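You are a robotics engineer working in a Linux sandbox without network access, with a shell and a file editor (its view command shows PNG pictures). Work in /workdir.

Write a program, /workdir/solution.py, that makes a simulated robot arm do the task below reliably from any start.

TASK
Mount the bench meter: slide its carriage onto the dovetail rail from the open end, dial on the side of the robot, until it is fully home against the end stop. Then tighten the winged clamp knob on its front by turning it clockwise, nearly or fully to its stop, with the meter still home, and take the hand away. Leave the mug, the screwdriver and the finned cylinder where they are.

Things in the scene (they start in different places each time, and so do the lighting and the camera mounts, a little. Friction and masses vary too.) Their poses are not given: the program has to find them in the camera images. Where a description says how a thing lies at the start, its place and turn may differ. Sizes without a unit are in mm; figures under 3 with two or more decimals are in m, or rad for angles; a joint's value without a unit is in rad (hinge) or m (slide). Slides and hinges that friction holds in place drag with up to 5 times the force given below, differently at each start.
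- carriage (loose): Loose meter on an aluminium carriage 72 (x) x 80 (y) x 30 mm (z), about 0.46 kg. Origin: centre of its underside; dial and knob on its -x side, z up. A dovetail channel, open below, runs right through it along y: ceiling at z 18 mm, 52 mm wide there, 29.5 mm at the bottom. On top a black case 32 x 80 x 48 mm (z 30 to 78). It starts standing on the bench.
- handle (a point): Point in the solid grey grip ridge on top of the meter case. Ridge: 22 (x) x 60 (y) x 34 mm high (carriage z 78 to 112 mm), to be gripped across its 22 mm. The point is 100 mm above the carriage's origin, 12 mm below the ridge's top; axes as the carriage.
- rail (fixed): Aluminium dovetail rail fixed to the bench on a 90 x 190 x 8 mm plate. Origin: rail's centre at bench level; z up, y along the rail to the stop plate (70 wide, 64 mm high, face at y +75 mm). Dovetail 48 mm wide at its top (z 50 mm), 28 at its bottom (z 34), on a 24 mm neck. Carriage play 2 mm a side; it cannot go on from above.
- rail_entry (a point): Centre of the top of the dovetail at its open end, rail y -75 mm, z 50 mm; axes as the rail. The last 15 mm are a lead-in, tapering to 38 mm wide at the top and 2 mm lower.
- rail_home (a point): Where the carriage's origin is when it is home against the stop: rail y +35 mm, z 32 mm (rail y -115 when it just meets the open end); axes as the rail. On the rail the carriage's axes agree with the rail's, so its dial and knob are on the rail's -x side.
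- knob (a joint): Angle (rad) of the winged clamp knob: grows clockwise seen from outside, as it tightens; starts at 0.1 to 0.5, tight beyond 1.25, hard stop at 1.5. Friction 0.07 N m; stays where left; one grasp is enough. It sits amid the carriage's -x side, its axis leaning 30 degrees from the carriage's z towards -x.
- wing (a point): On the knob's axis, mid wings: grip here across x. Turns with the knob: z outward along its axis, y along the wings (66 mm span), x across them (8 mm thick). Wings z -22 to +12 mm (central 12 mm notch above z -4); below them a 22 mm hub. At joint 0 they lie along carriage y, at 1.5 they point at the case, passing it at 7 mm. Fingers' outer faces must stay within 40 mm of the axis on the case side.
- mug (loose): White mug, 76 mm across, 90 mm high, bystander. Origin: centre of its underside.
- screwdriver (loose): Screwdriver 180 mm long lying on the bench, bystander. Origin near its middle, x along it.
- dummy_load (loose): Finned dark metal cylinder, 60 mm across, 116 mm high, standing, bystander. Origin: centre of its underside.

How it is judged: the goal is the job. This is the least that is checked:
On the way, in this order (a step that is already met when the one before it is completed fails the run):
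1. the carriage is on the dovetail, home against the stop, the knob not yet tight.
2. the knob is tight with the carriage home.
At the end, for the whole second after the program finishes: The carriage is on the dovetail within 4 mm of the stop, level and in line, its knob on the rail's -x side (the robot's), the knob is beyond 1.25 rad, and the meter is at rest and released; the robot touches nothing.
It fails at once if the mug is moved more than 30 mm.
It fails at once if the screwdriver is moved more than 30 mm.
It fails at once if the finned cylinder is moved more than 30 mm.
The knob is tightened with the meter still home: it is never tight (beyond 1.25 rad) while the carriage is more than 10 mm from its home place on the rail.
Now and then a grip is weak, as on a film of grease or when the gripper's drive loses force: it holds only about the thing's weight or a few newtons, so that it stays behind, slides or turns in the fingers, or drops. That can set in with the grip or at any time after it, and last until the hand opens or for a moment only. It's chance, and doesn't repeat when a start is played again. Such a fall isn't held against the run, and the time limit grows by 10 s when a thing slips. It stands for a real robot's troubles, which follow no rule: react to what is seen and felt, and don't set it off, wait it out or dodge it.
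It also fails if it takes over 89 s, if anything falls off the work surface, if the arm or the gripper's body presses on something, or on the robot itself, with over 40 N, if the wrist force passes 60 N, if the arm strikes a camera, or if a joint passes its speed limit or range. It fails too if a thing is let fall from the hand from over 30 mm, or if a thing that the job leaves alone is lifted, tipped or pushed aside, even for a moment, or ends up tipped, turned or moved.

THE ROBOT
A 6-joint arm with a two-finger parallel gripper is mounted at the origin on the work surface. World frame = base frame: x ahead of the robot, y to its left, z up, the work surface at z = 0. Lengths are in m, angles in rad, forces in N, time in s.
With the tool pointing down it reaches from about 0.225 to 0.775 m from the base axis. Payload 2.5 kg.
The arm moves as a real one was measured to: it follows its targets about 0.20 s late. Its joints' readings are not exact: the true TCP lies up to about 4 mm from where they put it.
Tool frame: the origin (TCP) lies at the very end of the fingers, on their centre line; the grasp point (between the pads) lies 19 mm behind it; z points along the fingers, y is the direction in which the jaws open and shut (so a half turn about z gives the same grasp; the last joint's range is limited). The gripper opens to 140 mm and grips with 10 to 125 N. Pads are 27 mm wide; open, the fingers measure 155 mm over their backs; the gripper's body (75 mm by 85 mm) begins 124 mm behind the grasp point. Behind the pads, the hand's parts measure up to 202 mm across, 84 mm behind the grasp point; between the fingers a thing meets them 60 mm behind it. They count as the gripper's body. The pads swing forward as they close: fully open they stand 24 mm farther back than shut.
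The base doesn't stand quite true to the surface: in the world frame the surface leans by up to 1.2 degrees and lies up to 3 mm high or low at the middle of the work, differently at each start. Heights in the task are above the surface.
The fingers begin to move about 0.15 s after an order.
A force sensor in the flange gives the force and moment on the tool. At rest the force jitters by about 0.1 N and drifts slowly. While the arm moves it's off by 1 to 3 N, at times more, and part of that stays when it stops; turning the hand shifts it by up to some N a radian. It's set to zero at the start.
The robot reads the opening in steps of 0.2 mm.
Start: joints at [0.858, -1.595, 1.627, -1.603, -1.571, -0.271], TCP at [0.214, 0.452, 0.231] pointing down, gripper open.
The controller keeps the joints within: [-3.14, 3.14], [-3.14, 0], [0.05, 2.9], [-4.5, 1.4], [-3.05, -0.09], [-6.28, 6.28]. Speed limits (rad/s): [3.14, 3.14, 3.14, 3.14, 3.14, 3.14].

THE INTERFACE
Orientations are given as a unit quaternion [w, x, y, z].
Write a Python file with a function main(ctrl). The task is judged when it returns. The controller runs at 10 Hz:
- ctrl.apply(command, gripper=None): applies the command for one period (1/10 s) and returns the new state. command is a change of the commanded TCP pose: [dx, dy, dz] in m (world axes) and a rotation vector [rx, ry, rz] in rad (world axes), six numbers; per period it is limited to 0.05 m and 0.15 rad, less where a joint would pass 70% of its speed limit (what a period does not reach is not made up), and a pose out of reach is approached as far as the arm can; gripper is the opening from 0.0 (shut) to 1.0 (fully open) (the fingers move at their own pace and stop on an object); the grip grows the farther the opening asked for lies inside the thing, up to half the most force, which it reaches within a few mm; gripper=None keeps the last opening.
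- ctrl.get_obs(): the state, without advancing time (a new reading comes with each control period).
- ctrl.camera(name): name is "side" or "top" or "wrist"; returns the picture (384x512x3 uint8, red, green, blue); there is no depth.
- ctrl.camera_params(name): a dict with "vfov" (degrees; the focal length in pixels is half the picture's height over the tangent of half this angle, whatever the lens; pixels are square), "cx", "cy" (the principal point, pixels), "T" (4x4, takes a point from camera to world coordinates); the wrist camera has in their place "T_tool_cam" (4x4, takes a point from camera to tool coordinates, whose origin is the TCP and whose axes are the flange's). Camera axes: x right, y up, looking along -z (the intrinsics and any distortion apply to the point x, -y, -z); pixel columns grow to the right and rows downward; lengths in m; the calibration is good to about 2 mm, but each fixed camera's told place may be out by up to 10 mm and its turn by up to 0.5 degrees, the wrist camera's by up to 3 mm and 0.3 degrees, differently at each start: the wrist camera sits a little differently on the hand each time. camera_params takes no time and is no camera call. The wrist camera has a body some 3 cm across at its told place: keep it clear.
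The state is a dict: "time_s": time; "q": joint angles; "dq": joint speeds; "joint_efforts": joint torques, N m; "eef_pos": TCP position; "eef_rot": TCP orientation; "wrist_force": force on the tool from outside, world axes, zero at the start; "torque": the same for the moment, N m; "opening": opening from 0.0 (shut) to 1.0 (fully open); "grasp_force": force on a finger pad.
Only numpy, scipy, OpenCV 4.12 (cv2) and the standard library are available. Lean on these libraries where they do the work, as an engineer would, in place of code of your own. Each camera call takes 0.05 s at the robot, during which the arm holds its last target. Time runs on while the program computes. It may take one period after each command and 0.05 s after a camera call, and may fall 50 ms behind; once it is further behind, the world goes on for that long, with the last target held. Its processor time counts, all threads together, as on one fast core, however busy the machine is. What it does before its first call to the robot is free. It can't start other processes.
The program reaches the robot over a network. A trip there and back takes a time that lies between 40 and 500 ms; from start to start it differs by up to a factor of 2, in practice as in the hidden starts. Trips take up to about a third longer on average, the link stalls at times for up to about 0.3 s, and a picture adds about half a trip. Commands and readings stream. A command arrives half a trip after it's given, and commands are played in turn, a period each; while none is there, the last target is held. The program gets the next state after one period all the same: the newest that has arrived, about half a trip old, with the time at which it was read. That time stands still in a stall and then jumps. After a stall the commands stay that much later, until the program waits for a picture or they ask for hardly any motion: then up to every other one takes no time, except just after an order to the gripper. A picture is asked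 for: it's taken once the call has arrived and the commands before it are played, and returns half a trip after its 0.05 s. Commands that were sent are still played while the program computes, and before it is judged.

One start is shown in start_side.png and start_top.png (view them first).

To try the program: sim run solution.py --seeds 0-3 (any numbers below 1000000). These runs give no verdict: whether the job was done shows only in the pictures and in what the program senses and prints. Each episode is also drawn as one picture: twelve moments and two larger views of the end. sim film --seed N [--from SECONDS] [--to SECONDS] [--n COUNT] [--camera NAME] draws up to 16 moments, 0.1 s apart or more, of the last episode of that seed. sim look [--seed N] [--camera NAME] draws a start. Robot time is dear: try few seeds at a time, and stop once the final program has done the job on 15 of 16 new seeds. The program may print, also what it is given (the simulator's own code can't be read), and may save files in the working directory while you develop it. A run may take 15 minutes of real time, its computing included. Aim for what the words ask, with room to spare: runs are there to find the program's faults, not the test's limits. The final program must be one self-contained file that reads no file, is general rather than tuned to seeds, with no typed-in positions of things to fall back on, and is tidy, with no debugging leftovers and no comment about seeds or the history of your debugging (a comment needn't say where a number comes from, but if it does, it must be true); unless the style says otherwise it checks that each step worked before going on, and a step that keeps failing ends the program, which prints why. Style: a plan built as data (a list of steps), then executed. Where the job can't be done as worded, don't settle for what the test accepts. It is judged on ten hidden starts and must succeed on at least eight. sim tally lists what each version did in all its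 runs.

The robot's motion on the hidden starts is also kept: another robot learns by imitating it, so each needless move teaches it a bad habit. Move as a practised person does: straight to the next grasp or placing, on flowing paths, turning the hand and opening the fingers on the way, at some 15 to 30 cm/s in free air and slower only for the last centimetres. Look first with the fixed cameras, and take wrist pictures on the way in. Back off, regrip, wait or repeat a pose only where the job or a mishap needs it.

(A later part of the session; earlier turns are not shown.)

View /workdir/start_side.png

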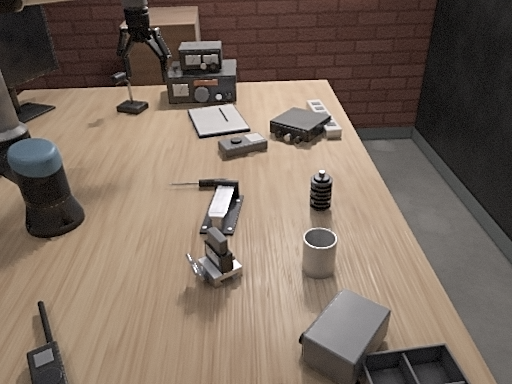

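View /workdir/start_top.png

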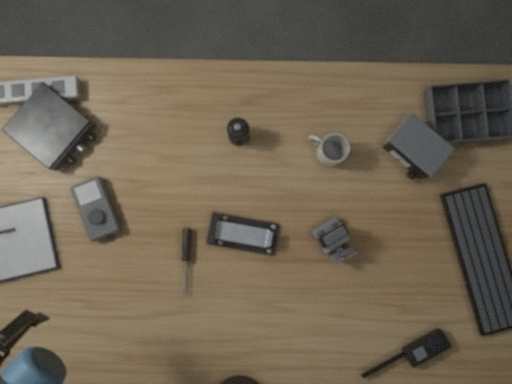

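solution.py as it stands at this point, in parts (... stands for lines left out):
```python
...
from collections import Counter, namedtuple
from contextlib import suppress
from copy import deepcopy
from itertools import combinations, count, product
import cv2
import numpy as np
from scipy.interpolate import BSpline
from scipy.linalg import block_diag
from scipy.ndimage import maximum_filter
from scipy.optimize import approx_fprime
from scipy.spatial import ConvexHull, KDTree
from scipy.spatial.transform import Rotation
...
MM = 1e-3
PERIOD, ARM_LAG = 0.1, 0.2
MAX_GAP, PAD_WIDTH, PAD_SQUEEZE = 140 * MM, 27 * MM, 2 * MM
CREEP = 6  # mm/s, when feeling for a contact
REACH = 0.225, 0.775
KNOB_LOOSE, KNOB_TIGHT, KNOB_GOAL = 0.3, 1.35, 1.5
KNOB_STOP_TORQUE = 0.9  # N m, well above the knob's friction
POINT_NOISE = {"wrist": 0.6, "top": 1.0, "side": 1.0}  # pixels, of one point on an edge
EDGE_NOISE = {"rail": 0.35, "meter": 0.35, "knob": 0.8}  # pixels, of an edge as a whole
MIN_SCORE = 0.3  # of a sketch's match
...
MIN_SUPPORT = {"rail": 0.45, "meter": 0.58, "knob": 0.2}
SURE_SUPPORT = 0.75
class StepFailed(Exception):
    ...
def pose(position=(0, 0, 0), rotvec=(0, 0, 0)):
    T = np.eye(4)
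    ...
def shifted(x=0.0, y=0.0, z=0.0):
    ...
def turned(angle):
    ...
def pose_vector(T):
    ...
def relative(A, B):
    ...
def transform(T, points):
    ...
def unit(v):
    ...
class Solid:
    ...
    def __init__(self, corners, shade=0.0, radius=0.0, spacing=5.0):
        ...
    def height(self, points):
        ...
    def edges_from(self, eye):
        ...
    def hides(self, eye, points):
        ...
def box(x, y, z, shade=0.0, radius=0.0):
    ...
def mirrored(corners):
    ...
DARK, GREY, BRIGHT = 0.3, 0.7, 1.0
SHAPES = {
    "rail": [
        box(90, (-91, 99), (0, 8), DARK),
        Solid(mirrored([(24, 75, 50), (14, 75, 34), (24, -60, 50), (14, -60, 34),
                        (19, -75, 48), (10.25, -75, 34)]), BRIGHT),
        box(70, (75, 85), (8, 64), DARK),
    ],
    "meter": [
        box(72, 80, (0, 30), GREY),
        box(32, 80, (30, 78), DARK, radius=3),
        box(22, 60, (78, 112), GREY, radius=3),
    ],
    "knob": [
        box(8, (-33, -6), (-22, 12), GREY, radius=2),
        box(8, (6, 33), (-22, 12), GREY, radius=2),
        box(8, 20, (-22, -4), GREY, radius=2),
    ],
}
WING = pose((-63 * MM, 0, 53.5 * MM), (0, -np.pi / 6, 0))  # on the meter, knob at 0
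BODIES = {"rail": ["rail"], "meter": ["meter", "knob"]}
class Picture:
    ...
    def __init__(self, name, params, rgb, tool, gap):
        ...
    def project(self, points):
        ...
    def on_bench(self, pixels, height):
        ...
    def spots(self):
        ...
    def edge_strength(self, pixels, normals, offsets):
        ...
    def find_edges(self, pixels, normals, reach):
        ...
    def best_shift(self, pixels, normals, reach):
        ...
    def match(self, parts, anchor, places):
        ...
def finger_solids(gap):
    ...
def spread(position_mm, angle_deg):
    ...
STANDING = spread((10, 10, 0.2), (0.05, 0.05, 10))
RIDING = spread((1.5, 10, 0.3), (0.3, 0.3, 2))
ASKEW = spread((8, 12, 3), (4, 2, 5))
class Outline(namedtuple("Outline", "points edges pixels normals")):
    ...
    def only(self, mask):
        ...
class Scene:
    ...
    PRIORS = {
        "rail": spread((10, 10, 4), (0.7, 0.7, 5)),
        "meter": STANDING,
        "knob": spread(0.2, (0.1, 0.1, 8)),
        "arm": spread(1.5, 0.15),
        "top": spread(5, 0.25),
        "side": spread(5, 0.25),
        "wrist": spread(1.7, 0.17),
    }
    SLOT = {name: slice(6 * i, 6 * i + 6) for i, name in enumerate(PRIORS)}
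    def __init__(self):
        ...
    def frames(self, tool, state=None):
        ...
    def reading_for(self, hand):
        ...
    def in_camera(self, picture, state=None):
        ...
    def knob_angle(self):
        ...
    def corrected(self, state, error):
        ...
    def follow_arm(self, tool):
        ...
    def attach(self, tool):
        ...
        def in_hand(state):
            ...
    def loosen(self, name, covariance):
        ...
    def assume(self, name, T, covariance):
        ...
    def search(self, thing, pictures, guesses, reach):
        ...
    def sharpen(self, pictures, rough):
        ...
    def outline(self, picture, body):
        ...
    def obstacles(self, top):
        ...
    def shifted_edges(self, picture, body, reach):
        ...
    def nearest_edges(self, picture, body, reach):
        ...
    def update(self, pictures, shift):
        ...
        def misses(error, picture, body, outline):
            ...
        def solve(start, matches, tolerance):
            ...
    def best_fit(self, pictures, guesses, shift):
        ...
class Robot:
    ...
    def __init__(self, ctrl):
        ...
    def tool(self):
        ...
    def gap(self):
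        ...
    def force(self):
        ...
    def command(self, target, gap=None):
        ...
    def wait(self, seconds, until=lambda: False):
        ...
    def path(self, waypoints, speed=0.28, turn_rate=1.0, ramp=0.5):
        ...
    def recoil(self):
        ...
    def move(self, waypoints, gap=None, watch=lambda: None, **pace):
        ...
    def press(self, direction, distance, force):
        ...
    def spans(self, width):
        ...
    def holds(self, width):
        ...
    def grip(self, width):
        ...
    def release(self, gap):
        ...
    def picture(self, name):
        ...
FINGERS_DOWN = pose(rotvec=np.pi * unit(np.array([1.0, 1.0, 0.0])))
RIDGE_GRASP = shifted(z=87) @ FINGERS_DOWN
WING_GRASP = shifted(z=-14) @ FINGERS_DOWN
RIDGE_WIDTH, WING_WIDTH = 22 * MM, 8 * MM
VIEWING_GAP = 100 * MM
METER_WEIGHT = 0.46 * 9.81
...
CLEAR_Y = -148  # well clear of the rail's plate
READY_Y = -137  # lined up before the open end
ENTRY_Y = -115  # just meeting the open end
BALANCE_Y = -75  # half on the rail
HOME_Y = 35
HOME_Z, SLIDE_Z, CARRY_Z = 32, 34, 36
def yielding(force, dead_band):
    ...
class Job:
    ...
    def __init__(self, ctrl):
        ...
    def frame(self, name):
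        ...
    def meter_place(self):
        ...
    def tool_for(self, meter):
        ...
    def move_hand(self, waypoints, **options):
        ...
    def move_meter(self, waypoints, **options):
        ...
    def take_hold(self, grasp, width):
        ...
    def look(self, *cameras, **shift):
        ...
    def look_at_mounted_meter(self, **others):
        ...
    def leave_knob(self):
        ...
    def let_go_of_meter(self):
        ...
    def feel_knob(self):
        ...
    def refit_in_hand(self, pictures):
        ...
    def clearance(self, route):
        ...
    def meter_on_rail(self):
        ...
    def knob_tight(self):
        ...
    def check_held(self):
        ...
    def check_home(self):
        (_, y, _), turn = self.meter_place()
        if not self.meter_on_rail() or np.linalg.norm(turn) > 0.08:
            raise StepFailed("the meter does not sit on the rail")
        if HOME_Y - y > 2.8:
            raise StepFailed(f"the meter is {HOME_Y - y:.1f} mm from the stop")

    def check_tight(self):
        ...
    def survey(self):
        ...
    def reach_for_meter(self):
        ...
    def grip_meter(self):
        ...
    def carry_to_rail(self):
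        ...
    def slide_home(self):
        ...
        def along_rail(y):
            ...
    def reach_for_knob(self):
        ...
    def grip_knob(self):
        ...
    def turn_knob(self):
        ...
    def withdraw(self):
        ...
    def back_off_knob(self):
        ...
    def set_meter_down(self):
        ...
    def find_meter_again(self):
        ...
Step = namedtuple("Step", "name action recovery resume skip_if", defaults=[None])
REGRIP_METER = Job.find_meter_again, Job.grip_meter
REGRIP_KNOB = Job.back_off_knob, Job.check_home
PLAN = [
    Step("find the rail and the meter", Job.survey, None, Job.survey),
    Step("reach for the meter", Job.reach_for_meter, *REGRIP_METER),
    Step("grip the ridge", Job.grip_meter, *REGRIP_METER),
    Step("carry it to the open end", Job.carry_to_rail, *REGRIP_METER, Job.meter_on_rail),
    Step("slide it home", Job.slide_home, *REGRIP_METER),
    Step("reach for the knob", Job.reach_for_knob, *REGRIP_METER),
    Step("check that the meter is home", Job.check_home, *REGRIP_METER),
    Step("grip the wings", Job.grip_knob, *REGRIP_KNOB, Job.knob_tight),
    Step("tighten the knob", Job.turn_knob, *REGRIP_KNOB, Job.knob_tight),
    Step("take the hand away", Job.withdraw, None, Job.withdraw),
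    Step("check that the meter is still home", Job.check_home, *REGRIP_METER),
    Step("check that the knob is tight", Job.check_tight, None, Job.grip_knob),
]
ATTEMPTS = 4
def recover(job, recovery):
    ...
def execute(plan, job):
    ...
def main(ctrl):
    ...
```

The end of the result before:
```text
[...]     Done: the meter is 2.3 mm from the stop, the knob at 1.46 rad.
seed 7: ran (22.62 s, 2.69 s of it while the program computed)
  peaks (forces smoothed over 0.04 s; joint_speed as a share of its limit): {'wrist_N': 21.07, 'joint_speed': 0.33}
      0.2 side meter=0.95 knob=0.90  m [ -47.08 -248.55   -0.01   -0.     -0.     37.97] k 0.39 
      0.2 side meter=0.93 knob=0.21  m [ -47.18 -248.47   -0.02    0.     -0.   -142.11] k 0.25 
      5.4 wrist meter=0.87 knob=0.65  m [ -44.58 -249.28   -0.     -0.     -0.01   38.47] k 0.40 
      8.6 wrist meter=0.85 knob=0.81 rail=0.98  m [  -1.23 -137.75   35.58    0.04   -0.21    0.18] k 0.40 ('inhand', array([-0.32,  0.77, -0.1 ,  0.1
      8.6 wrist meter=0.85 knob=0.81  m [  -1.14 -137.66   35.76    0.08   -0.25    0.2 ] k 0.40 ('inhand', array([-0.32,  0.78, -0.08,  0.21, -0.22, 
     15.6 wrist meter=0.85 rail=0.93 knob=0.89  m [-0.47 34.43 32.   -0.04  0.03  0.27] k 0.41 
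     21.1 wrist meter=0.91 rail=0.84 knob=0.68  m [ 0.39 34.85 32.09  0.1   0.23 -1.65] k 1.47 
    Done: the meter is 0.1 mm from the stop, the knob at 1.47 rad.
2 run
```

```bash
cd /workdir; sed -i 's/HOME_Y - y > 2.8/HOME_Y - y > 3/' solution.py; awk 'length>100' solution.py; sed -n '1,/^# -* the job/p' solution.py; sim run solution.py --seeds 100-107
```

```text
"""Mount the bench meter on its dovetail rail and tighten the clamp knob.

Solid models of the rail and the meter are fitted to the edges in the camera
pictures; one Kalman filter holds their poses together with the errors of the
bench, the cameras and the arm. The job itself is the list PLAN at the end.
Units are m, rad, N and s, except where a line says mm.
"""
from collections import Counter, namedtuple
from contextlib import suppress
from copy import deepcopy
from itertools import combinations, count, product

import cv2
import numpy as np
from scipy.interpolate import BSpline
from scipy.linalg import block_diag
from scipy.ndimage import maximum_filter
from scipy.optimize import approx_fprime
from scipy.spatial import ConvexHull, KDTree
from scipy.spatial.transform import Rotation

cv2.setNumThreads(1)
MM = 1e-3
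PERIOD, ARM_LAG = 0.1, 0.2
MAX_GAP, PAD_WIDTH, PAD_SQUEEZE = 140 * MM, 27 * MM, 2 * MM
CREEP = 6  # mm/s, when feeling for a contact
REACH = 0.225, 0.775
KNOB_LOOSE, KNOB_TIGHT, KNOB_GOAL = 0.3, 1.35, 1.5
KNOB_STOP_TORQUE = 0.9  # N m, well above the knob's friction
POINT_NOISE = {"wrist": 0.6, "top": 1.0, "side": 1.0}  # pixels, of one point on an edge
EDGE_NOISE = {"rail": 0.35, "meter": 0.35, "knob": 0.8}  # pixels, of an edge as a whole
MIN_SCORE = 0.3  # of a sketch's match
# Share of edge points that a picture must confirm; the wings mirror their surroundings.
MIN_SUPPORT = {"rail": 0.45, "meter": 0.58, "knob": 0.2}
SURE_SUPPORT = 0.75


class StepFailed(Exception):
    """A step did not have its effect; the message says why."""


# ---------------------------------------------------------------- geometry

def pose(position=(0, 0, 0), rotvec=(0, 0, 0)):
    T = np.eye(4)
    T[:3, :3] = cv2.Rodrigues(np.array(rotvec, float))[0]
    T[:3, 3] = position
    return T


def shifted(x=0.0, y=0.0, z=0.0):
    """A translation given in mm."""
    return pose((x * MM, y * MM, z * MM))


def turned(angle):
    return pose(rotvec=(0, 0, angle))


def pose_vector(T):
    return np.r_[T[:3, 3], Rotation.from_matrix(T[:3, :3]).as_rotvec()]


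def relative(A, B):
    """Pose B in the frame A."""
    return np.linalg.solve(A, B)


def transform(T, points):
    return np.asarray(points) @ T[:3, :3].T + T[:3, 3]


def unit(v):
    return v / (np.linalg.norm(v, axis=-1, keepdims=True) + 1e-12)


class Solid:
    """A convex part, given by its corners in mm, with points along its edges.

    `shade` is its rough brightness; `radius` (mm) is the rounding of its edges.
    """

    edge_numbers = count()

    def __init__(self, corners, shade=0.0, radius=0.0, spacing=5.0):
        self.corners = np.array(corners, float) * MM
        self.shade, self.radius = shade, radius * MM
        self.planes = np.unique(ConvexHull(self.corners).equations.round(7), axis=0)
        on_face = np.abs(self.height(self.corners)) < 1e-6
        points, tangents, faces, edges = [], [], [], []
        for i, j in combinations(range(len(self.corners)), 2):
            shared = np.flatnonzero(on_face[i] & on_face[j])
            if len(shared) == 2:
                edge = self.corners[j] - self.corners[i]
                n = max(1, int(np.linalg.norm(edge) / (spacing * MM)) - 1)
                points += [self.corners[i] + edge * (k + 1) / (n + 1) for k in range(n)]
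                tangents += [unit(edge)] * n
                faces += [shared] * n
                edges += [next(self.edge_numbers)] * n
        self.points, self.tangents = np.array(points), np.array(tangents)
        self.faces, self.edges = np.array(faces), np.array(edges)

    def height(self, points):
        """Height of the points above each face."""
        return points @ self.planes[:, :3].T + self.planes[:, 3]

    def edges_from(self, eye):
        """Points, tangents and edge numbers of the edges that show from `eye`."""
        facing = (self.height(eye) > 0)[self.faces].sum(1)
        outward = self.planes[self.faces, :3].sum(1)
        graze = unit(np.cross(self.tangents, self.points - eye))
        graze *= np.sign((graze * outward).sum(1, keepdims=True))
        points = self.points + self.radius * (graze - outward)
        shown = facing == 1 if self.radius else facing >= 1
        shown &= np.linalg.norm(outward, axis=1) < 1.9
        return points[shown], self.tangents[shown], self.edges[shown]

    def hides(self, eye, points):
        """Whether the line from each point to `eye` passes through the part."""
        margin = -0.2 * MM - 0.4 * self.radius
        start = self.height(points) - margin
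        rise = self.height(eye) - margin - start
        crossing = -start / np.where(rise == 0, 1e-12, rise)
        enter = np.where(rise < 0, crossing, 0).max(1).clip(0)
        return enter < np.where(rise >= 0, crossing, 1).min(1)


def box(x, y, z, shade=0.0, radius=0.0):
    """A box; each side is a (low, high) pair or a width about zero, in mm."""
    sides = [(-s / 2, s / 2) if np.isscalar(s) else s for s in (x, y, z)]
    return Solid(list(product(*sides)), shade, radius)


def mirrored(corners):
    return [(side * x, y, z) for x, y, z in corners for side in (-1, 1)]


DARK, GREY, BRIGHT = 0.3, 0.7, 1.0
SHAPES = {
    "rail": [
        box(90, (-91, 99), (0, 8), DARK),
        Solid(mirrored([(24, 75, 50), (14, 75, 34), (24, -60, 50), (14, -60, 34),
                        (19, -75, 48), (10.25, -75, 34)]), BRIGHT),
        box(70, (75, 85), (8, 64), DARK),
    ],
    "meter": [
        box(72, 80, (0, 30), GREY),
        box(32, 80, (30, 78), DARK, radius=3),
        box(22, 60, (78, 112), GREY, radius=3),
    ],
    "knob": [
        box(8, (-33, -6), (-22, 12), GREY, radius=2),
        box(8, (6, 33), (-22, 12), GREY, radius=2),
        box(8, 20, (-22, -4), GREY, radius=2),
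    ],
}
WING = pose((-63 * MM, 0, 53.5 * MM), (0, -np.pi / 6, 0))  # on the meter, knob at 0
BODIES = {"rail": ["rail"], "meter": ["meter", "knob"]}


# ---------------------------------------------------------------- pictures

class Picture:
    """A camera image with its calibration and the robot's state."""

    def __init__(self, name, params, rgb, tool, gap):
        self.name, self.tool, self.fingers = name, tool, finger_solids(gap)
        self.mount = np.array(params["T_tool_cam" if name == "wrist" else "T"])
        self.focal = rgb.shape[0] / 2 / np.tan(np.radians(params["vfov"]) / 2)
        self.centre = np.array([params["cx"], params["cy"]])
        self.size = np.array(rgb.shape[1::-1])
        rgb = rgb.astype(np.float32)
        light = rgb.mean(2)
        warmth = cv2.GaussianBlur((rgb[..., 0] - rgb[..., 2]) / (light + 20), (0, 0), 0.8)
        wood = warmth > np.percentile(warmth[::4, ::4], 50)
        # Both are 1 on the wooden bench; warmth is near 0 on grey and black things.
        self.light = light / np.median(light[wood][::16])
        self.warmth = warmth / np.median(warmth[wood][::16])
        self.colour = np.dstack([cv2.GaussianBlur(self.light, (0, 0), 0.7), 0.6 * self.warmth])

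    def project(self, points):
        """Pixels of points given in the camera's frame."""
        return self.centre + self.focal * points[..., :2] * (-1, 1) / points[..., 2:]

    def on_bench(self, pixels, height):
        """Places on the bench under what a fixed camera shows at that height."""
        slopes = (pixels - self.centre) / self.focal
        rays = np.c_[slopes * (1, -1), -np.ones(len(pixels))] @ self.mount[:3, :3].T
        eye = self.mount[:3, 3]
        return (eye + rays * (height - eye[2]) / rays[:, 2:]) * (1, 1, 0)

    def spots(self):
        """Places on the bench, within reach, where a fixed camera sees something grey."""
        grey = 1 - cv2.resize(self.warmth, None, fx=0.25, fy=0.25,
                              interpolation=cv2.INTER_AREA).clip(0, 1)
        size = 30 * MM * self.focal / self.mount[2, 3] / 4
        blobs = cv2.GaussianBlur(grey, (0, 0), size) - cv2.GaussianBlur(grey, (0, 0), 2 * size)
        rows, columns = np.nonzero((blobs == maximum_filter(blobs, 5)) & (blobs > 0.1))
        places = self.on_bench(4 * np.c_[columns, rows] + 1.5, 40 * MM)
        return [place for place in places if REACH[0] < np.linalg.norm(place) < REACH[1]]

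    def edge_strength(self, pixels, normals, offsets):
        """Change of colour across each edge, at the offsets along its normal."""
        along = normals[:, None, None, ::-1] * (1, -1) * np.arange(-2, 3)[:, None, None]
        grid = pixels[:, None, None] + along + normals[:, None, None] * offsets[:, None]
        sides = []
        for side in (-0.5, 0.5):
            at = (grid + side * normals[:, None, None]).astype(np.float32)
            values = cv2.remap(self.colour, at.reshape(-1, len(offsets), 2), None,
                               cv2.INTER_CUBIC, borderMode=cv2.BORDER_REPLICATE)
            sides.append(values.reshape(grid.shape).mean(1))
        return np.linalg.norm(sides[1] - sides[0], axis=-1)

    def find_edges(self, pixels, normals, reach):
        """Offset to the likeliest edge within `reach` pixels, and whether there is one."""
        offsets = np.linspace(-reach, reach, 25)
        strength = self.edge_strength(pixels, normals, offsets)
        left, mid, right = strength[:, :-2], strength[:, 1:-1], strength[:, 2:]
        peak = (mid > left) & (mid >= right) & (mid > 0.035)
        merit = peak * np.minimum(mid, 0.2) * np.exp(-1.5 * (offsets[1:-1] / reach) ** 2)
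        best = np.arange(len(pixels)), merit.argmax(1)
        between = (right - left)[best] / np.maximum(2 * (2 * mid - left - right)[best], 1e-9)
        return offsets[1:-1][best[1]] + between * (offsets[1] - offsets[0]), peak[best]

    def best_shift(self, pixels, normals, reach):
        """The shift, up to `reach` pixels, that best lays an outline on the edges."""
        gx, gy = (np.pad(cv2.Sobel(self.colour, -1, *d, scale=1 / 8),
                         ((reach, reach), (reach, reach), (0, 0))) for d in ((1, 0), (0, 1)))
        score = 0
        for (u, v), (nx, ny) in zip(pixels.round().astype(int), normals.tolist()):
            window = np.s_[v:v + 2 * reach + 1, u:u + 2 * reach + 1]
            across = nx * gx[window] + ny * gy[window]
            score = score + np.minimum(np.hypot(across[..., 0], across[..., 1]), 0.15)
        return np.array(cv2.minMaxLoc(cv2.GaussianBlur(score, (0, 0), 1))[3]) - reach

    def match(self, parts, anchor, places):
        """How well a sketch of the parts fits with its anchor moved to each place.

        Parts are (corners, shade), far ones first; all is in the camera's frame.
        """
        if anchor[2] > -0.2:
            return np.zeros(len(places))
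        outlines = [self.project(corners) for corners, _ in parts]
        halo = int(round(9 * MM * self.focal / -anchor[2]))
        low = np.vstack(outlines).min(0).astype(int) - halo - 2
        size = np.vstack(outlines).max(0).astype(int) + halo + 2 - low
        sketch = np.zeros(size[::-1], np.float32)
        for outline, (_, shade) in zip(outlines, parts):
            hull = cv2.convexHull((outline - low).round().astype(np.int32))
            cv2.fillConvexPoly(sketch, hull, shade)
        inside = np.float32(sketch > 0)
        around = cv2.dilate(inside, None, iterations=halo) - inside
        shading = sketch - inside * sketch.sum() / inside.sum()
        shifts = (self.project(places) - self.project(anchor)).round().astype(int)
        first = shifts.min(0)
        window = size + np.ptp(shifts, axis=0)
        score = 0
        for image, kernel in ((self.warmth, around / around.sum() - inside / inside.sum()),
                              (self.light, 2 * shading / np.abs(shading).sum())):
            patch = cv2.getRectSubPix(image, window.tolist(),
                                      (low + first + (window - 1) / 2).tolist())
            score = score + cv2.matchTemplate(patch.clip(0.2, 0.9), kernel, cv2.TM_CCORR)
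        return score[tuple((shifts - first).T[::-1])]


def finger_solids(gap):
    """Generous outlines of the fingers in the tool frame, to mask what they hide."""
    inner, tip = gap / MM / 2 - 1, 2 - 24 * (gap / MAX_GAP) ** 2
    solids = []
    for side in (-1, 1):
        solids.append(box(30, (side * inner, side * (inner + 11)), (tip - 75, tip)))
        solids.append(box(42, (side * inner, side * (inner + 42)), (tip - 140, tip - 62)))
    return solids


# ---------------------------------------------------------------- the scene

def spread(position_mm, angle_deg):
    """Covariance of a pose's error, from standard deviations."""
    return np.diag(np.r_[np.ones(3) * position_mm * MM, np.ones(3) * np.radians(angle_deg)] ** 2)


# How far the meter may be from a guessed pose: on the bench, on the rail, or askew.
STANDING = spread((10, 10, 0.2), (0.05, 0.05, 10))
RIDING = spread((1.5, 10, 0.3), (0.3, 0.3, 2))
ASKEW = spread((8, 12, 3), (4, 2, 5))


class Outline(namedtuple("Outline", "points edges pixels normals")):
    """Points on a body's edges, with their edge numbers, pixels and normals in a picture."""

    def only(self, mask):
        return Outline(*(column[mask] for column in self))


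class Scene:
    """Error-state Kalman filter over the things' poses and the calibration errors.

    The meter's pose is kept in the tool's frame while held, else in the rail's.
    """

    PRIORS = {
        "rail": spread((10, 10, 4), (0.7, 0.7, 5)),
        "meter": STANDING,
        "knob": spread(0.2, (0.1, 0.1, 8)),
        "arm": spread(1.5, 0.15),
        "top": spread(5, 0.25),
        "side": spread(5, 0.25),
        "wrist": spread(1.7, 0.17),
    }
    SLOT = {name: slice(6 * i, 6 * i + 6) for i, name in enumerate(PRIORS)}

    def __init__(self):
        self.state = {name: np.eye(4) for name in self.PRIORS}
        self.state["knob"] = turned(-KNOB_LOOSE)
        self.covariance = block_diag(*self.PRIORS.values())
        self.held = False
        self.last_tool = None

    def frames(self, tool, state=None):
        """World poses of the things and of the true tool, for a tool pose as read."""
        state = state or self.state
        hand = pose(tool[:3, 3]) @ state["arm"] @ pose(-tool[:3, 3]) @ tool
        meter = (hand if self.held else state["rail"]) @ state["meter"]
        return {"hand": hand, "rail": state["rail"], "meter": meter,
                "knob": meter @ WING @ state["knob"]}

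    def reading_for(self, hand):
        """The tool pose to command so that the true tool gets to `hand`."""
        return pose(hand[:3, 3]) @ relative(self.state["arm"], pose(-hand[:3, 3]) @ hand)

    def in_camera(self, picture, state=None):
        state = state or self.state
        frames = self.frames(picture.tool, state)
        camera = picture.mount @ state[picture.name]
        to_camera = np.linalg.inv(frames["hand"] @ camera if picture.name == "wrist" else camera)
        return {name: to_camera @ T for name, T in frames.items()}

    def knob_angle(self):
        return -pose_vector(self.state["knob"])[5]

    def corrected(self, state, error):
        return {name: state[name] @ pose(*error[slot].reshape(2, 3))
< truncated lines 344-350 >
...ed[3:])
            self.loosen("arm", spread(0.3 + 2 * travel, 0.02 + 0.15 * travel))
        self.last_tool = tool

    def attach(self, tool):
        """Move the meter into the tool's frame, where the jaws centre and square it."""
        def in_hand(state):
            frames = self.frames(tool, state)
            return relative(frames["hand"], frames["meter"])

        meter, J = in_hand(self.state), np.eye(len(self.covariance))
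        free = np.array([0, 1, 1, 1, 0, 0])
        J[self.SLOT["meter"]] = approx_fprime(np.zeros(len(J)), lambda error: free * pose_vector(
            relative(meter, in_hand(self.corrected(self.state, error)))), 1e-6)
        self.state["meter"], self.covariance, self.held = meter, J @ self.covariance @ J.T, True
        self.loosen("meter", spread((0.5, 1, 1), (0.5, 0.3, 0.3)))

    def loosen(self, name, covariance):
        self.covariance[self.SLOT[name], self.SLOT[name]] += covariance

    def assume(self, name, T, covariance):
        """Replace what is known about one pose."""
        self.state[name] = T
        self.covariance[self.SLOT[name]] = self.covariance[:, self.SLOT[name]] = 0
        self.loosen(name, covariance)

    def search(self, thing, pictures, guesses, reach):
        """The best-fitting pose among the guesses, each moved up to `reach` in x and y."""
        steps = np.arange(-reach, reach + MM, 3 * MM)
        moves = np.array(list(product(steps, steps, [0])))
        best_score, best = -np.inf, None
        for guess in guesses:
            score = 0
            for picture in pictures:
                frames = self.in_camera(picture, {**self.state, thing: guess})
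                parts = [(transform(frames[body], solid.corners), solid.shade)
                         for body in BODIES[thing] for solid in SHAPES[body]]
                anchor = np.vstack([corners for corners, _ in parts]).mean(0)
                places = anchor + moves @ guess[:3, :3] @ frames[thing][:3, :3].T
                score = score + picture.match(parts, anchor, places) / len(pictures)
            if score.max() > best_score:
                best_score, best = score.max(), pose(moves[score.argmax()]) @ guess
        return best_score, best

    def sharpen(self, pictures, rough):
        """Search finely about a rough pose of the meter on the bench."""
        guesses = [rough @ turned(yaw) for yaw in np.radians(range(-24, 25, 6))]
        return self.search("meter", pictures, guesses, 21 * MM)[1]

    def outline(self, picture, body):
        """The body's edge points that should show in the picture."""
        frames = self.in_camera(picture)
        inverse = {name: np.linalg.inv(T) for name, T in frames.items()}
        parts = [solid.edges_from(inverse[body][:3, 3]) for solid in SHAPES[body]]
        points, tangents, edges = map(np.concatenate, zip(*parts))
        seen = transform(frames[body], points)
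        pixels = picture.project(seen)
        along = picture.project(transform(frames[body], points + MM * tangents)) - pixels
        shown = ((pixels > 6) & (pixels < picture.size - 7)).all(1)
        shown &= np.linalg.norm(along, axis=1) * -seen[:, 2] > 0.4 * MM * picture.focal
        for name, solids in {**SHAPES, "hand": picture.fingers}.items():
            local = transform(inverse[name], seen)
            for solid in solids:
                shown &= ~solid.hides(inverse[name][:3, 3], local)
        return Outline(points, edges, pixels, unit(along)[:, ::-1] * (1, -1)).only(shown)

    def obstacles(self, top):
        """A tree of the bench's places that hold something other than rail and meter."""
        taken = np.uint8(cv2.GaussianBlur(top.warmth, (0, 0), 1.5) < 0.55)
        frames = self.in_camera(top)
        for body, solids in SHAPES.items():
            corners = transform(frames[body], np.vstack([solid.corners for solid in solids]))
            hull = cv2.convexHull(top.project(corners).round().astype(np.int32))
            cv2.fillConvexPoly(taken, hull, 0)
            cv2.polylines(taken, [hull], True, 0, thickness=10)
        return KDTree(top.on_bench(np.argwhere(taken)[:, ::-1], 60 * MM)[:, :2])

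    def shifted_edges(self, picture, body, reach):
        """The body's outline, moved as a whole onto the picture's edges."""
        outline = self.outline(picture, body)
        if len(outline.points) == 0:
            return outline
        shift = picture.best_shift(outline.pixels, outline.normals, reach)
        return outline._replace(pixels=outline.pixels + shift)

    def nearest_edges(self, picture, body, reach):
        """The outline with each point moved to an edge, and the share that lay on one."""
        outline = self.outline(picture, body)
        if len(outline.points) == 0:
            return outline, 0.0
        offset, found = picture.find_edges(outline.pixels, outline.normals, reach)
        moved = outline._replace(pixels=outline.pixels + offset[:, None] * outline.normals)
        return moved.only(found), np.sum(found & (np.abs(offset) < 1)) / max(len(found), 25)

    def update(self, pictures, shift):
        """Fit the scene to pictures; return each body's support in the first of them.

        `shift` names the bodies to use, and by how many pixels each may be off there.
        """
        first = pictures[0]
        if first.name == "wrist":
            self.follow_arm(first.tool)
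        prior, information = self.state, np.linalg.inv(self.covariance)

        def misses(error, picture, body, outline):
            frame = self.in_camera(picture, self.corrected(prior, error))[body]
            pixels = picture.project(transform(frame, outline.points))
            return ((pixels - outline.pixels) * outline.normals).sum(1)

        def solve(start, matches, tolerance):
            """Reweighted least squares; the points of one edge share a part of their noise."""
            terms = []
            for match in matches:
                picture, body, outline = match
                if len(outline.edges) > 5:
                    same = outline.edges[:, None] == outline.edges
                    point, edge = POINT_NOISE[picture.name] ** 2, EDGE_NOISE[body] ** 2
                    precision = (np.eye(len(same)) - same / (point / edge + same.sum(1))) / point
                    J = approx_fprime(start, misses, 1e-6, *match)
                    terms.append((misses(start, *match), J, precision))
            error = start
            for _ in range(4):
                total, slope = information, information @ error
                for residual, J, precision in terms:
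                    miss = residual + J @ (error - start)
                    weight = 1 / np.hypot(1, miss / tolerance)
                    gain = (J.T * weight) @ precision * weight
                    total, slope = total + gain @ J, slope + gain @ miss
                error = error - np.linalg.solve(total, slope)
            self.state, self.covariance = self.corrected(prior, error), np.linalg.inv(total)
            return error

        error = solve(np.zeros(len(information)),
                      [(first, body, self.shifted_edges(first, body, reach))
                       for body, reach in shift.items() if reach], 10)
        for reach in (6, 4, 3, 2, 2):
            matches = []
            for picture, body in product(pictures, shift):
                limit = reach if picture.name == "wrist" else min(reach, 3)
                matches.append((picture, body, self.nearest_edges(picture, body, limit)[0]))
            error = solve(error, matches, reach / 3)
        return {body: self.nearest_edges(first, body, 2)[1] for body in shift}

    def best_fit(self, pictures, guesses, shift):
        """Fit each (pose, covariance) of the meter; return the best's support and scene."""
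        fits = []
        for guess in guesses:
            scene = deepcopy(self)
            scene.assume("meter", *guess)
            fits.append((scene.update(pictures, {"meter": shift, "knob": 0}), scene))
        support, scene = max(fits, key=lambda fit: 2 * fit[0]["meter"] + fit[0]["knob"])
        return support["meter"], scene


# ---------------------------------------------------------------- the robot

class Robot:
    """Streams smooth motions and keeps track of the commanded pose."""

    def __init__(self, ctrl):
        self.ctrl = ctrl
        self.obs = ctrl.get_obs()
        self.target = self.tool

    @property
    def tool(self):
        rotation = Rotation.from_quat(self.obs["eef_rot"], scalar_first=True)
        return pose(self.obs["eef_pos"], rotation.as_rotvec())

    @property
    def gap(self):
        return self.obs["opening"] * MAX_GAP

    @property
    def force(self):
        return np.array(self.obs["wrist_force"])

    def command(self, target, gap=None):
        change = np.r_[target[:3, 3] - self.target[:3, 3],
                       pose_vector(target @ np.linalg.inv(self.target))[3:]]
        self.obs = self.ctrl.apply(change, None if gap is None else gap / MAX_GAP)
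        self.target = target

    def wait(self, seconds, until=lambda: False):
        for _ in range(round(seconds / PERIOD)):
            if until():
                break
            self.command(self.target)

    def path(self, waypoints, speed=0.28, turn_rate=1.0, ramp=0.5):
        """One pose a period along a curve that rounds off the waypoints."""
        start = self.target
        knots = np.array([pose_vector(relative(start, T)) for T in [start, *waypoints]])
        degree = min(2, len(waypoints))
        breaks = np.pad(np.linspace(0, 1, len(knots) - degree + 1), degree, "edge")
        curve, u = BSpline(breaks, knots, degree), np.linspace(0, 1, 200)
        steps = np.diff(curve(u), axis=0) / np.repeat([speed, turn_rate], 3)
        time = np.r_[0, np.linalg.norm(steps, axis=1).cumsum()]
        ramp = min(ramp, np.sqrt(ramp * time[-1]))
        pace = np.convolve(np.ones(int(max(time[-1], ramp) / PERIOD) + 1),
                           np.hanning(int(ramp / PERIOD) + 3)[1:-1])
        samples = curve(np.interp(pace.cumsum() / pace.sum() * time[-1], time, u))
        return [start @ pose(sample[:3], sample[3:]) for sample in samples]

    def recoil(self):
        """Take back the motion that the lagging arm has yet to make."""
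        ahead = self.target[:3, 3] - self.tool[:3, 3]
        back = min(np.linalg.norm(ahead) + 2 * MM, 30 * MM)
        self.command(pose(-back * unit(ahead)) @ self.target)

    def move(self, waypoints, gap=None, watch=lambda: None, **pace):
        limit = np.linalg.norm(self.force) + 20
        for target in self.path(waypoints, **pace):
            self.command(target, gap)
            gap = None
            watch()
            if np.linalg.norm(self.force) > limit:
                self.recoil()
                raise StepFailed("the hand ran into something")

    def press(self, direction, distance, force):
        """Creep up to `distance` along a direction; tell whether `force` resisted."""
        before = self.force
        step = CREEP * MM * PERIOD
        for _ in range(round(distance / step)):
            self.command(pose(step * direction) @ self.target)
            if (before - self.force) @ direction > force:
                return True
        return False

    def spans(self, width):
        return abs(self.gap + PAD_SQUEEZE - width) < 4 * MM

    def holds(self, width):
        return self.spans(width) and self.obs["grasp_force"] > 20

    def grip(self, width):
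        for gap in (width + 12 * MM, width + 4 * MM, 0.0):
            self.command(self.target, gap)
        self.wait(1.5, lambda: self.holds(width))
        if not self.holds(width):
            raise StepFailed(f"no firm grip, the fingers stand {self.gap / MM:.0f} mm apart")

    def release(self, gap):
        """Start to open the fingers and return as soon as they are clear."""
        clear = min(self.gap + 8 * MM, gap - 2 * MM)
        self.command(self.target, gap)
        self.wait(2.0, lambda: self.gap > clear)
        if self.gap <= clear:
            raise StepFailed("the fingers do not open")

    def picture(self, name):
        if name == "wrist":
            self.wait(ARM_LAG)
        rgb = self.ctrl.camera(name)
        self.obs = self.ctrl.get_obs()
        return Picture(name, self.ctrl.camera_params(name), rgb, self.tool, self.gap)


# ---------------------------------------------------------------- the job
seed 100: ran (22.79 s, 2.56 s of it while the program computed)
  peaks (forces smoothed over 0.04 s; joint_speed as a share of its limit): {'wrist_N': 12.17, 'joint_speed': 0.38}
  printed:
    Done: the meter is 0.7 mm from the stop, the knob at 1.47 rad.
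seed 101: ran (21.71 s, 1.87 s of it while the program computed)
  peaks (forces smoothed over 0.04 s; joint_speed as a share of its limit): {'wrist_N': 17.22, 'joint_speed': 0.32}
  printed:
    Done: the meter is 0.2 mm from the stop, the knob at 1.46 rad.
seed 102: ran (22.1 s, 1.66 s of it while the program computed)
  peaks (forces smoothed over 0.04 s; joint_speed as a share of its limit): {'wrist_N': 19.38, 'joint_speed': 0.32}
  printed:
    Done: the meter is 0.4 mm from the stop, the knob at 1.47 rad.
seed 103: ran (22.85 s, 1.68 s of it while the program computed)
  peaks (forces smoothed over 0.04 s; joint_speed as a share of its limit): {'wrist_N': 14.97, 'joint_speed': 0.35}
  printed:
    Done: the meter is 0.3 mm from the stop, the knob at 1.47 rad.
seed 104: ran (22.93 s, 2.38 s of it while the program computed)
  peaks (forces smoothed over 0.04 s; joint_speed as a share of its limit): {'wrist_N': 13.96, 'joint_speed': 0.36}
  printed:
    Done: the meter is 0.5 mm from the stop, the knob at 1.47 rad.
seed 105: ran (23.27 s, 1.89 s of it while the program computed)
  peaks (forces smoothed over 0.04 s; joint_speed as a share of its limit): {'wrist_N': 17.73, 'joint_speed': 0.38}
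  printed:
    Done: the meter is -0.9 mm from the stop, the knob at 1.46 rad.
seed 106: ran (22.15 s, 1.77 s of it while the program computed)
  peaks (forces smoothed over 0.04 s; joint_speed as a share of its limit): {'wrist_N': 14.62, 'joint_speed': 0.32}
  printed:
    Done: the meter is 0.8 mm from the stop, the knob at 1.46 rad.
seed 107: ran (22.67 s, 2.33 s of it while the program computed)
  peaks (forces smoothed over 0.04 s; joint_speed as a share of its limit): {'wrist_N': 10.01, 'joint_speed': 0.32}
  printed:
    Done: the meter is 0.1 mm from the stop, the knob at 1.47 rad.
seed 100 drawn, picture: /workdir/pics/film_42_100.png
seed 101 drawn, picture: /workdir/pics/film_42_101.png
seed 102 drawn, picture: /workdir/pics/film_42_102.png
seed 103 drawn, picture: /workdir/pics/film_42_103.png
seed 104 drawn, picture: /workdir/pics/film_42_104.png
seed 105 drawn, picture: /workdir/pics/film_42_105.png
seed 106 drawn, picture: /workdir/pics/film_42_106.png
seed 107 drawn, picture: /workdir/pics/film_42_107.png
8 run
```

```bash
cd /workdir; sim run solution.py --seeds 108-115 | grep -v -e drawn -e printed; sim tally solution.py; python3 -c "
import cv2,glob,numpy as np
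F=[cv2.imread(glob.glob(f'pics/film_*_{s}.png')[0]) for s in range(100,116)]
W=[f[720:1000,130:530] for f in F]
cv2.imwrite('a.png',np.vstack([np.hstack(W[i:i+4]) for i in range(0,16,4)]))
S=[cv2.resize(np.hstack([f[70:200,80:230],f[520:650,980:1130]]),None,fx=1.5,fy=1.5) for f in F]
cv2.imwrite('b.png',np.vstack([np.hstack(S[i:i+4]) for i in range(0,16,4)]))"
```

View /workdir/a.png

View /workdir/b.png

```text
seed 108: ran (22.32 s, 1.94 s of it while the program computed)
  peaks (forces smoothed over 0.04 s; joint_speed as a share of its limit): {'wrist_N': 15.93, 'joint_speed': 0.36}
    Done: the meter is -0.5 mm from the stop, the knob at 1.47 rad.
seed 109: ran (25.15 s, 2.23 s of it while the program computed)
  peaks (forces smoothed over 0.04 s; joint_speed as a share of its limit): {'wrist_N': 20.21, 'joint_speed': 0.4}
    Could not carry it to the open end: the grip on the meter is lost.
    Done: the meter is 0.3 mm from the stop, the knob at 1.46 rad.
seed 110: ran (22.32 s, 2.15 s of it while the program computed)
  peaks (forces smoothed over 0.04 s; joint_speed as a share of its limit): {'wrist_N': 15.41, 'joint_speed': 0.38}
    Done: the meter is 1.1 mm from the stop, the knob at 1.47 rad.
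seed 111: ran (23.42 s, 1.94 s of it while the program computed)
  peaks (forces smoothed over 0.04 s; joint_speed as a share of its limit): {'wrist_N': 14.22, 'joint_speed': 0.36}
    Done: the meter is 0.2 mm from the stop, the knob at 1.47 rad.
seed 112: ran (22.25 s, 1.87 s of it while the program computed)
  peaks (forces smoothed over 0.04 s; joint_speed as a share of its limit): {'wrist_N': 18.61, 'joint_speed': 0.35}
    Done: the meter is 0.6 mm from the stop, the knob at 1.46 rad.
seed 113: ran (20.97 s, 1.72 s of it while the program computed)
  peaks (forces smoothed over 0.04 s; joint_speed as a share of its limit): {'wrist_N': 15.04, 'joint_speed': 0.35}
    Done: the meter is 1.7 mm from the stop, the knob at 1.47 rad.
seed 114: ran (23.33 s, 1.93 s of it while the program computed)
  peaks (forces smoothed over 0.04 s; joint_speed as a share of its limit): {'wrist_N': 10.12, 'joint_speed': 0.38}
    Done: the meter is 0.9 mm from the stop, the knob at 1.46 rad.
seed 115: ran (22.79 s, 1.96 s of it while the program computed)
  peaks (forces smoothed over 0.04 s; joint_speed as a share of its limit): {'wrist_N': 12.86, 'joint_speed': 0.33}
    Done: the meter is 0.6 mm from the stop, the knob at 1.48 rad.
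8 run
version 1, p0.py: 1 runs, on seeds 1; peak wrist force 0 N, highest fall 0 mm, largest shift of a thing to be left alone 0 mm
version 2, p1.py: 1 runs, on seeds 1; peak wrist force 2 N, highest fall 0 mm, largest shift of a thing to be left alone 0 mm
version 3, dev.py: 1 runs, on seeds 1; peak wrist force 13 N, highest fall 0 mm, largest shift of a thing to be left alone 0 mm
version 4, dev.py: 1 runs, on seeds 1; peak wrist force 17 N, highest fall 0 mm, largest shift of a thing to be left alone 0 mm
version 5, dev.py: 4 runs, on seeds 1-4; peak wrist force 19 N, highest fall 0 mm, largest shift of a thing to be left alone 0 mm
version 6, dev.py: 6 runs, on seeds 1,3,5-8; peak wrist force 53 N, highest fall 12 mm, largest shift of a thing to be left alone 0 mm
version 7, dev.py: 6 runs, on seeds 3,5,9-12; peak wrist force 84 N, highest fall 0 mm, largest shift of a thing to be left alone 0 mm
version 8, dev.py: 2 runs, on seeds 3,10; peak wrist force 16 N, highest fall 0 mm, largest shift of a thing to be left alone 0 mm
version 9, dev.py: 6 runs, on seeds 13-18; peak wrist force 22 N, highest fall 24 mm, largest shift of a thing to be left alone 0 mm
version 10, dev.py: 4 runs, on seeds 13-16; peak wrist force 45 N, highest fall 15 mm, largest shift of a thing to be left alone 0 mm
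version 11, dev.py: 2 runs, on seeds 7,15; peak wrist force 21 N, highest fall 0 mm, largest shift of a thing to be left alone 0 mm
version 12, solution.py as it stands: 16 runs, on seeds 100-115; peak wrist force 20 N, highest fall 0 mm, largest shift of a thing to be left alone 0 mm
```

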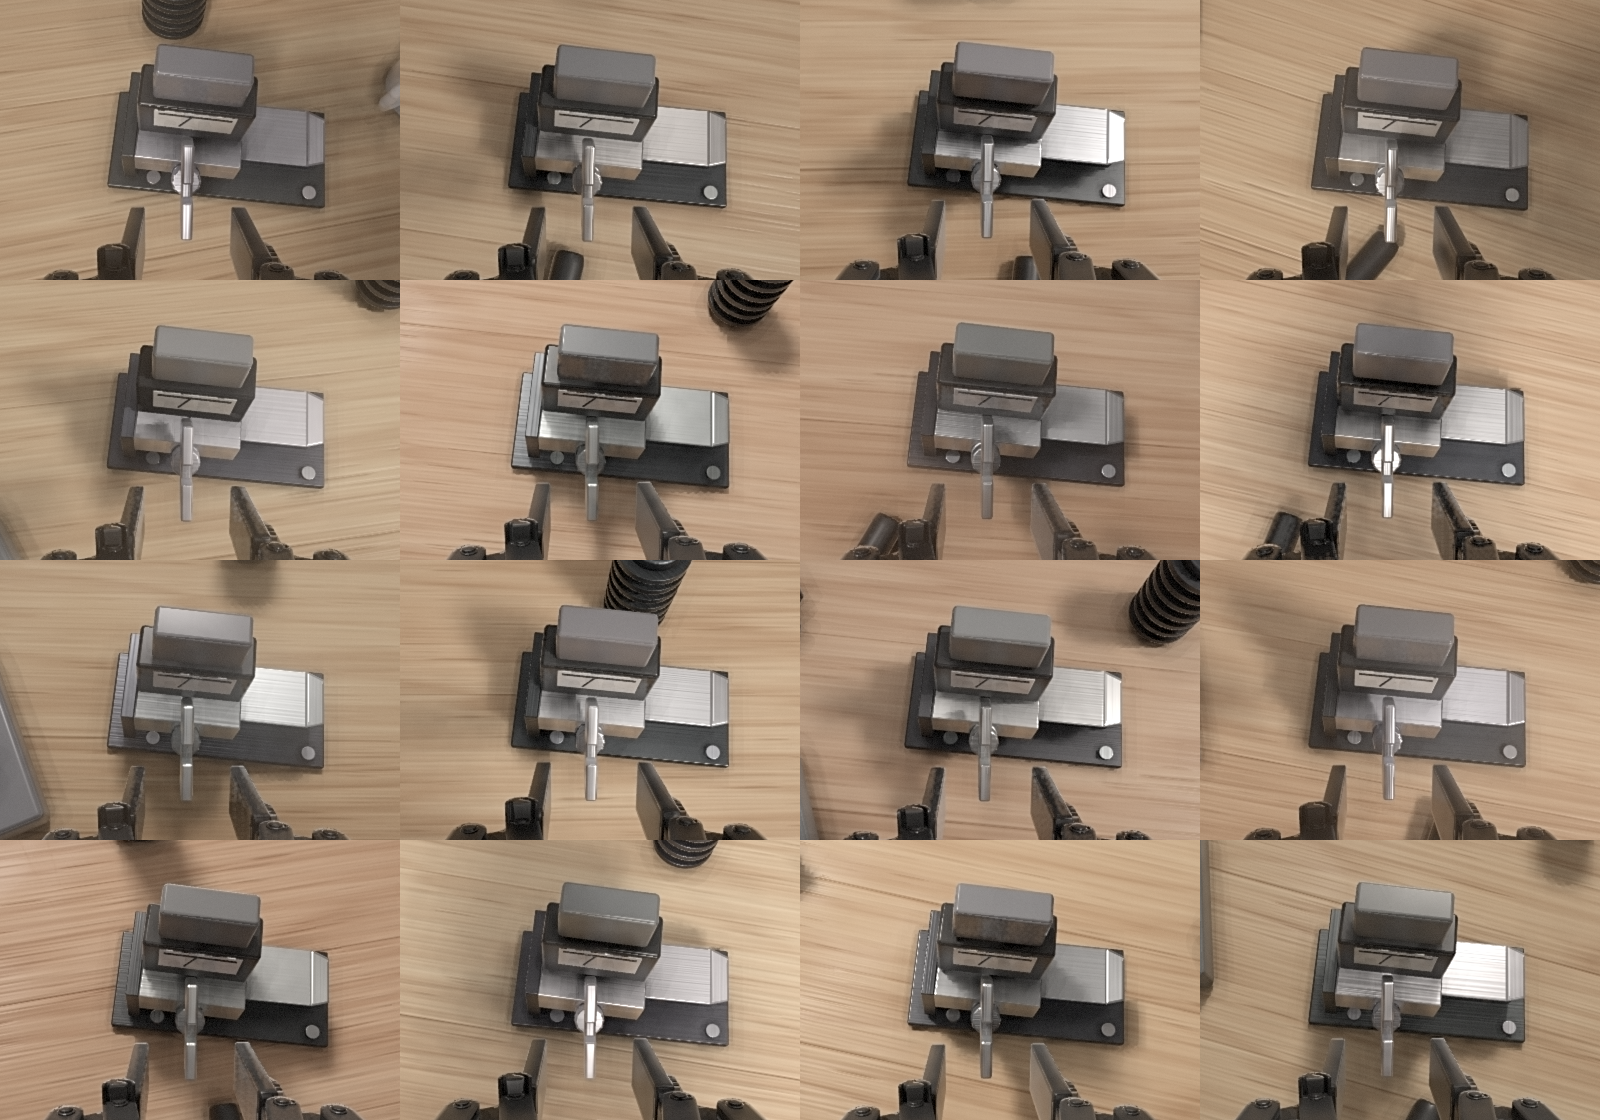

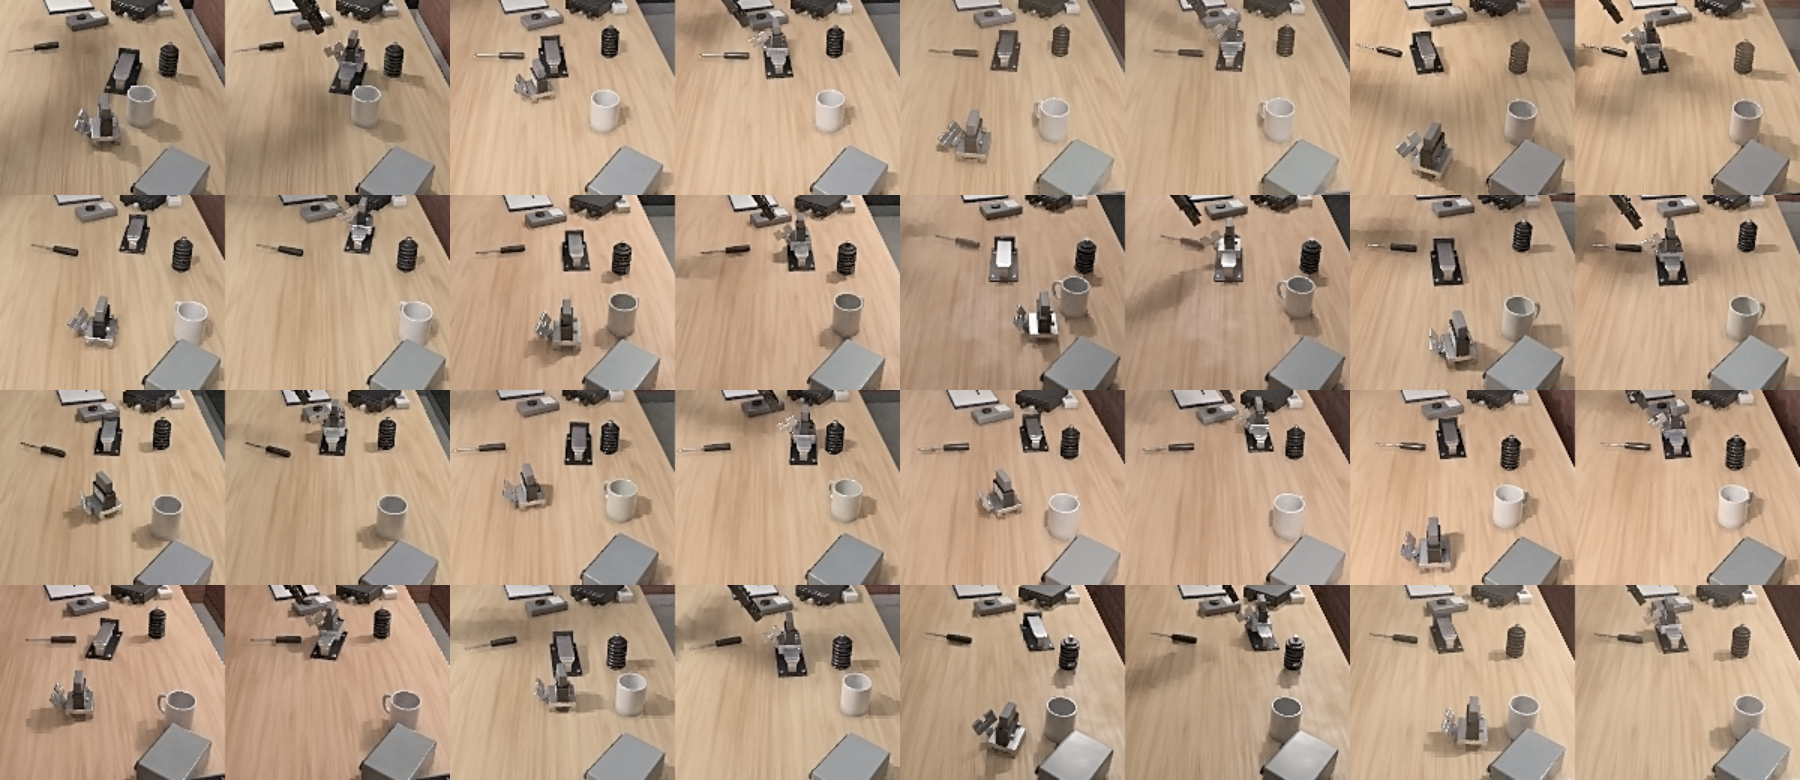

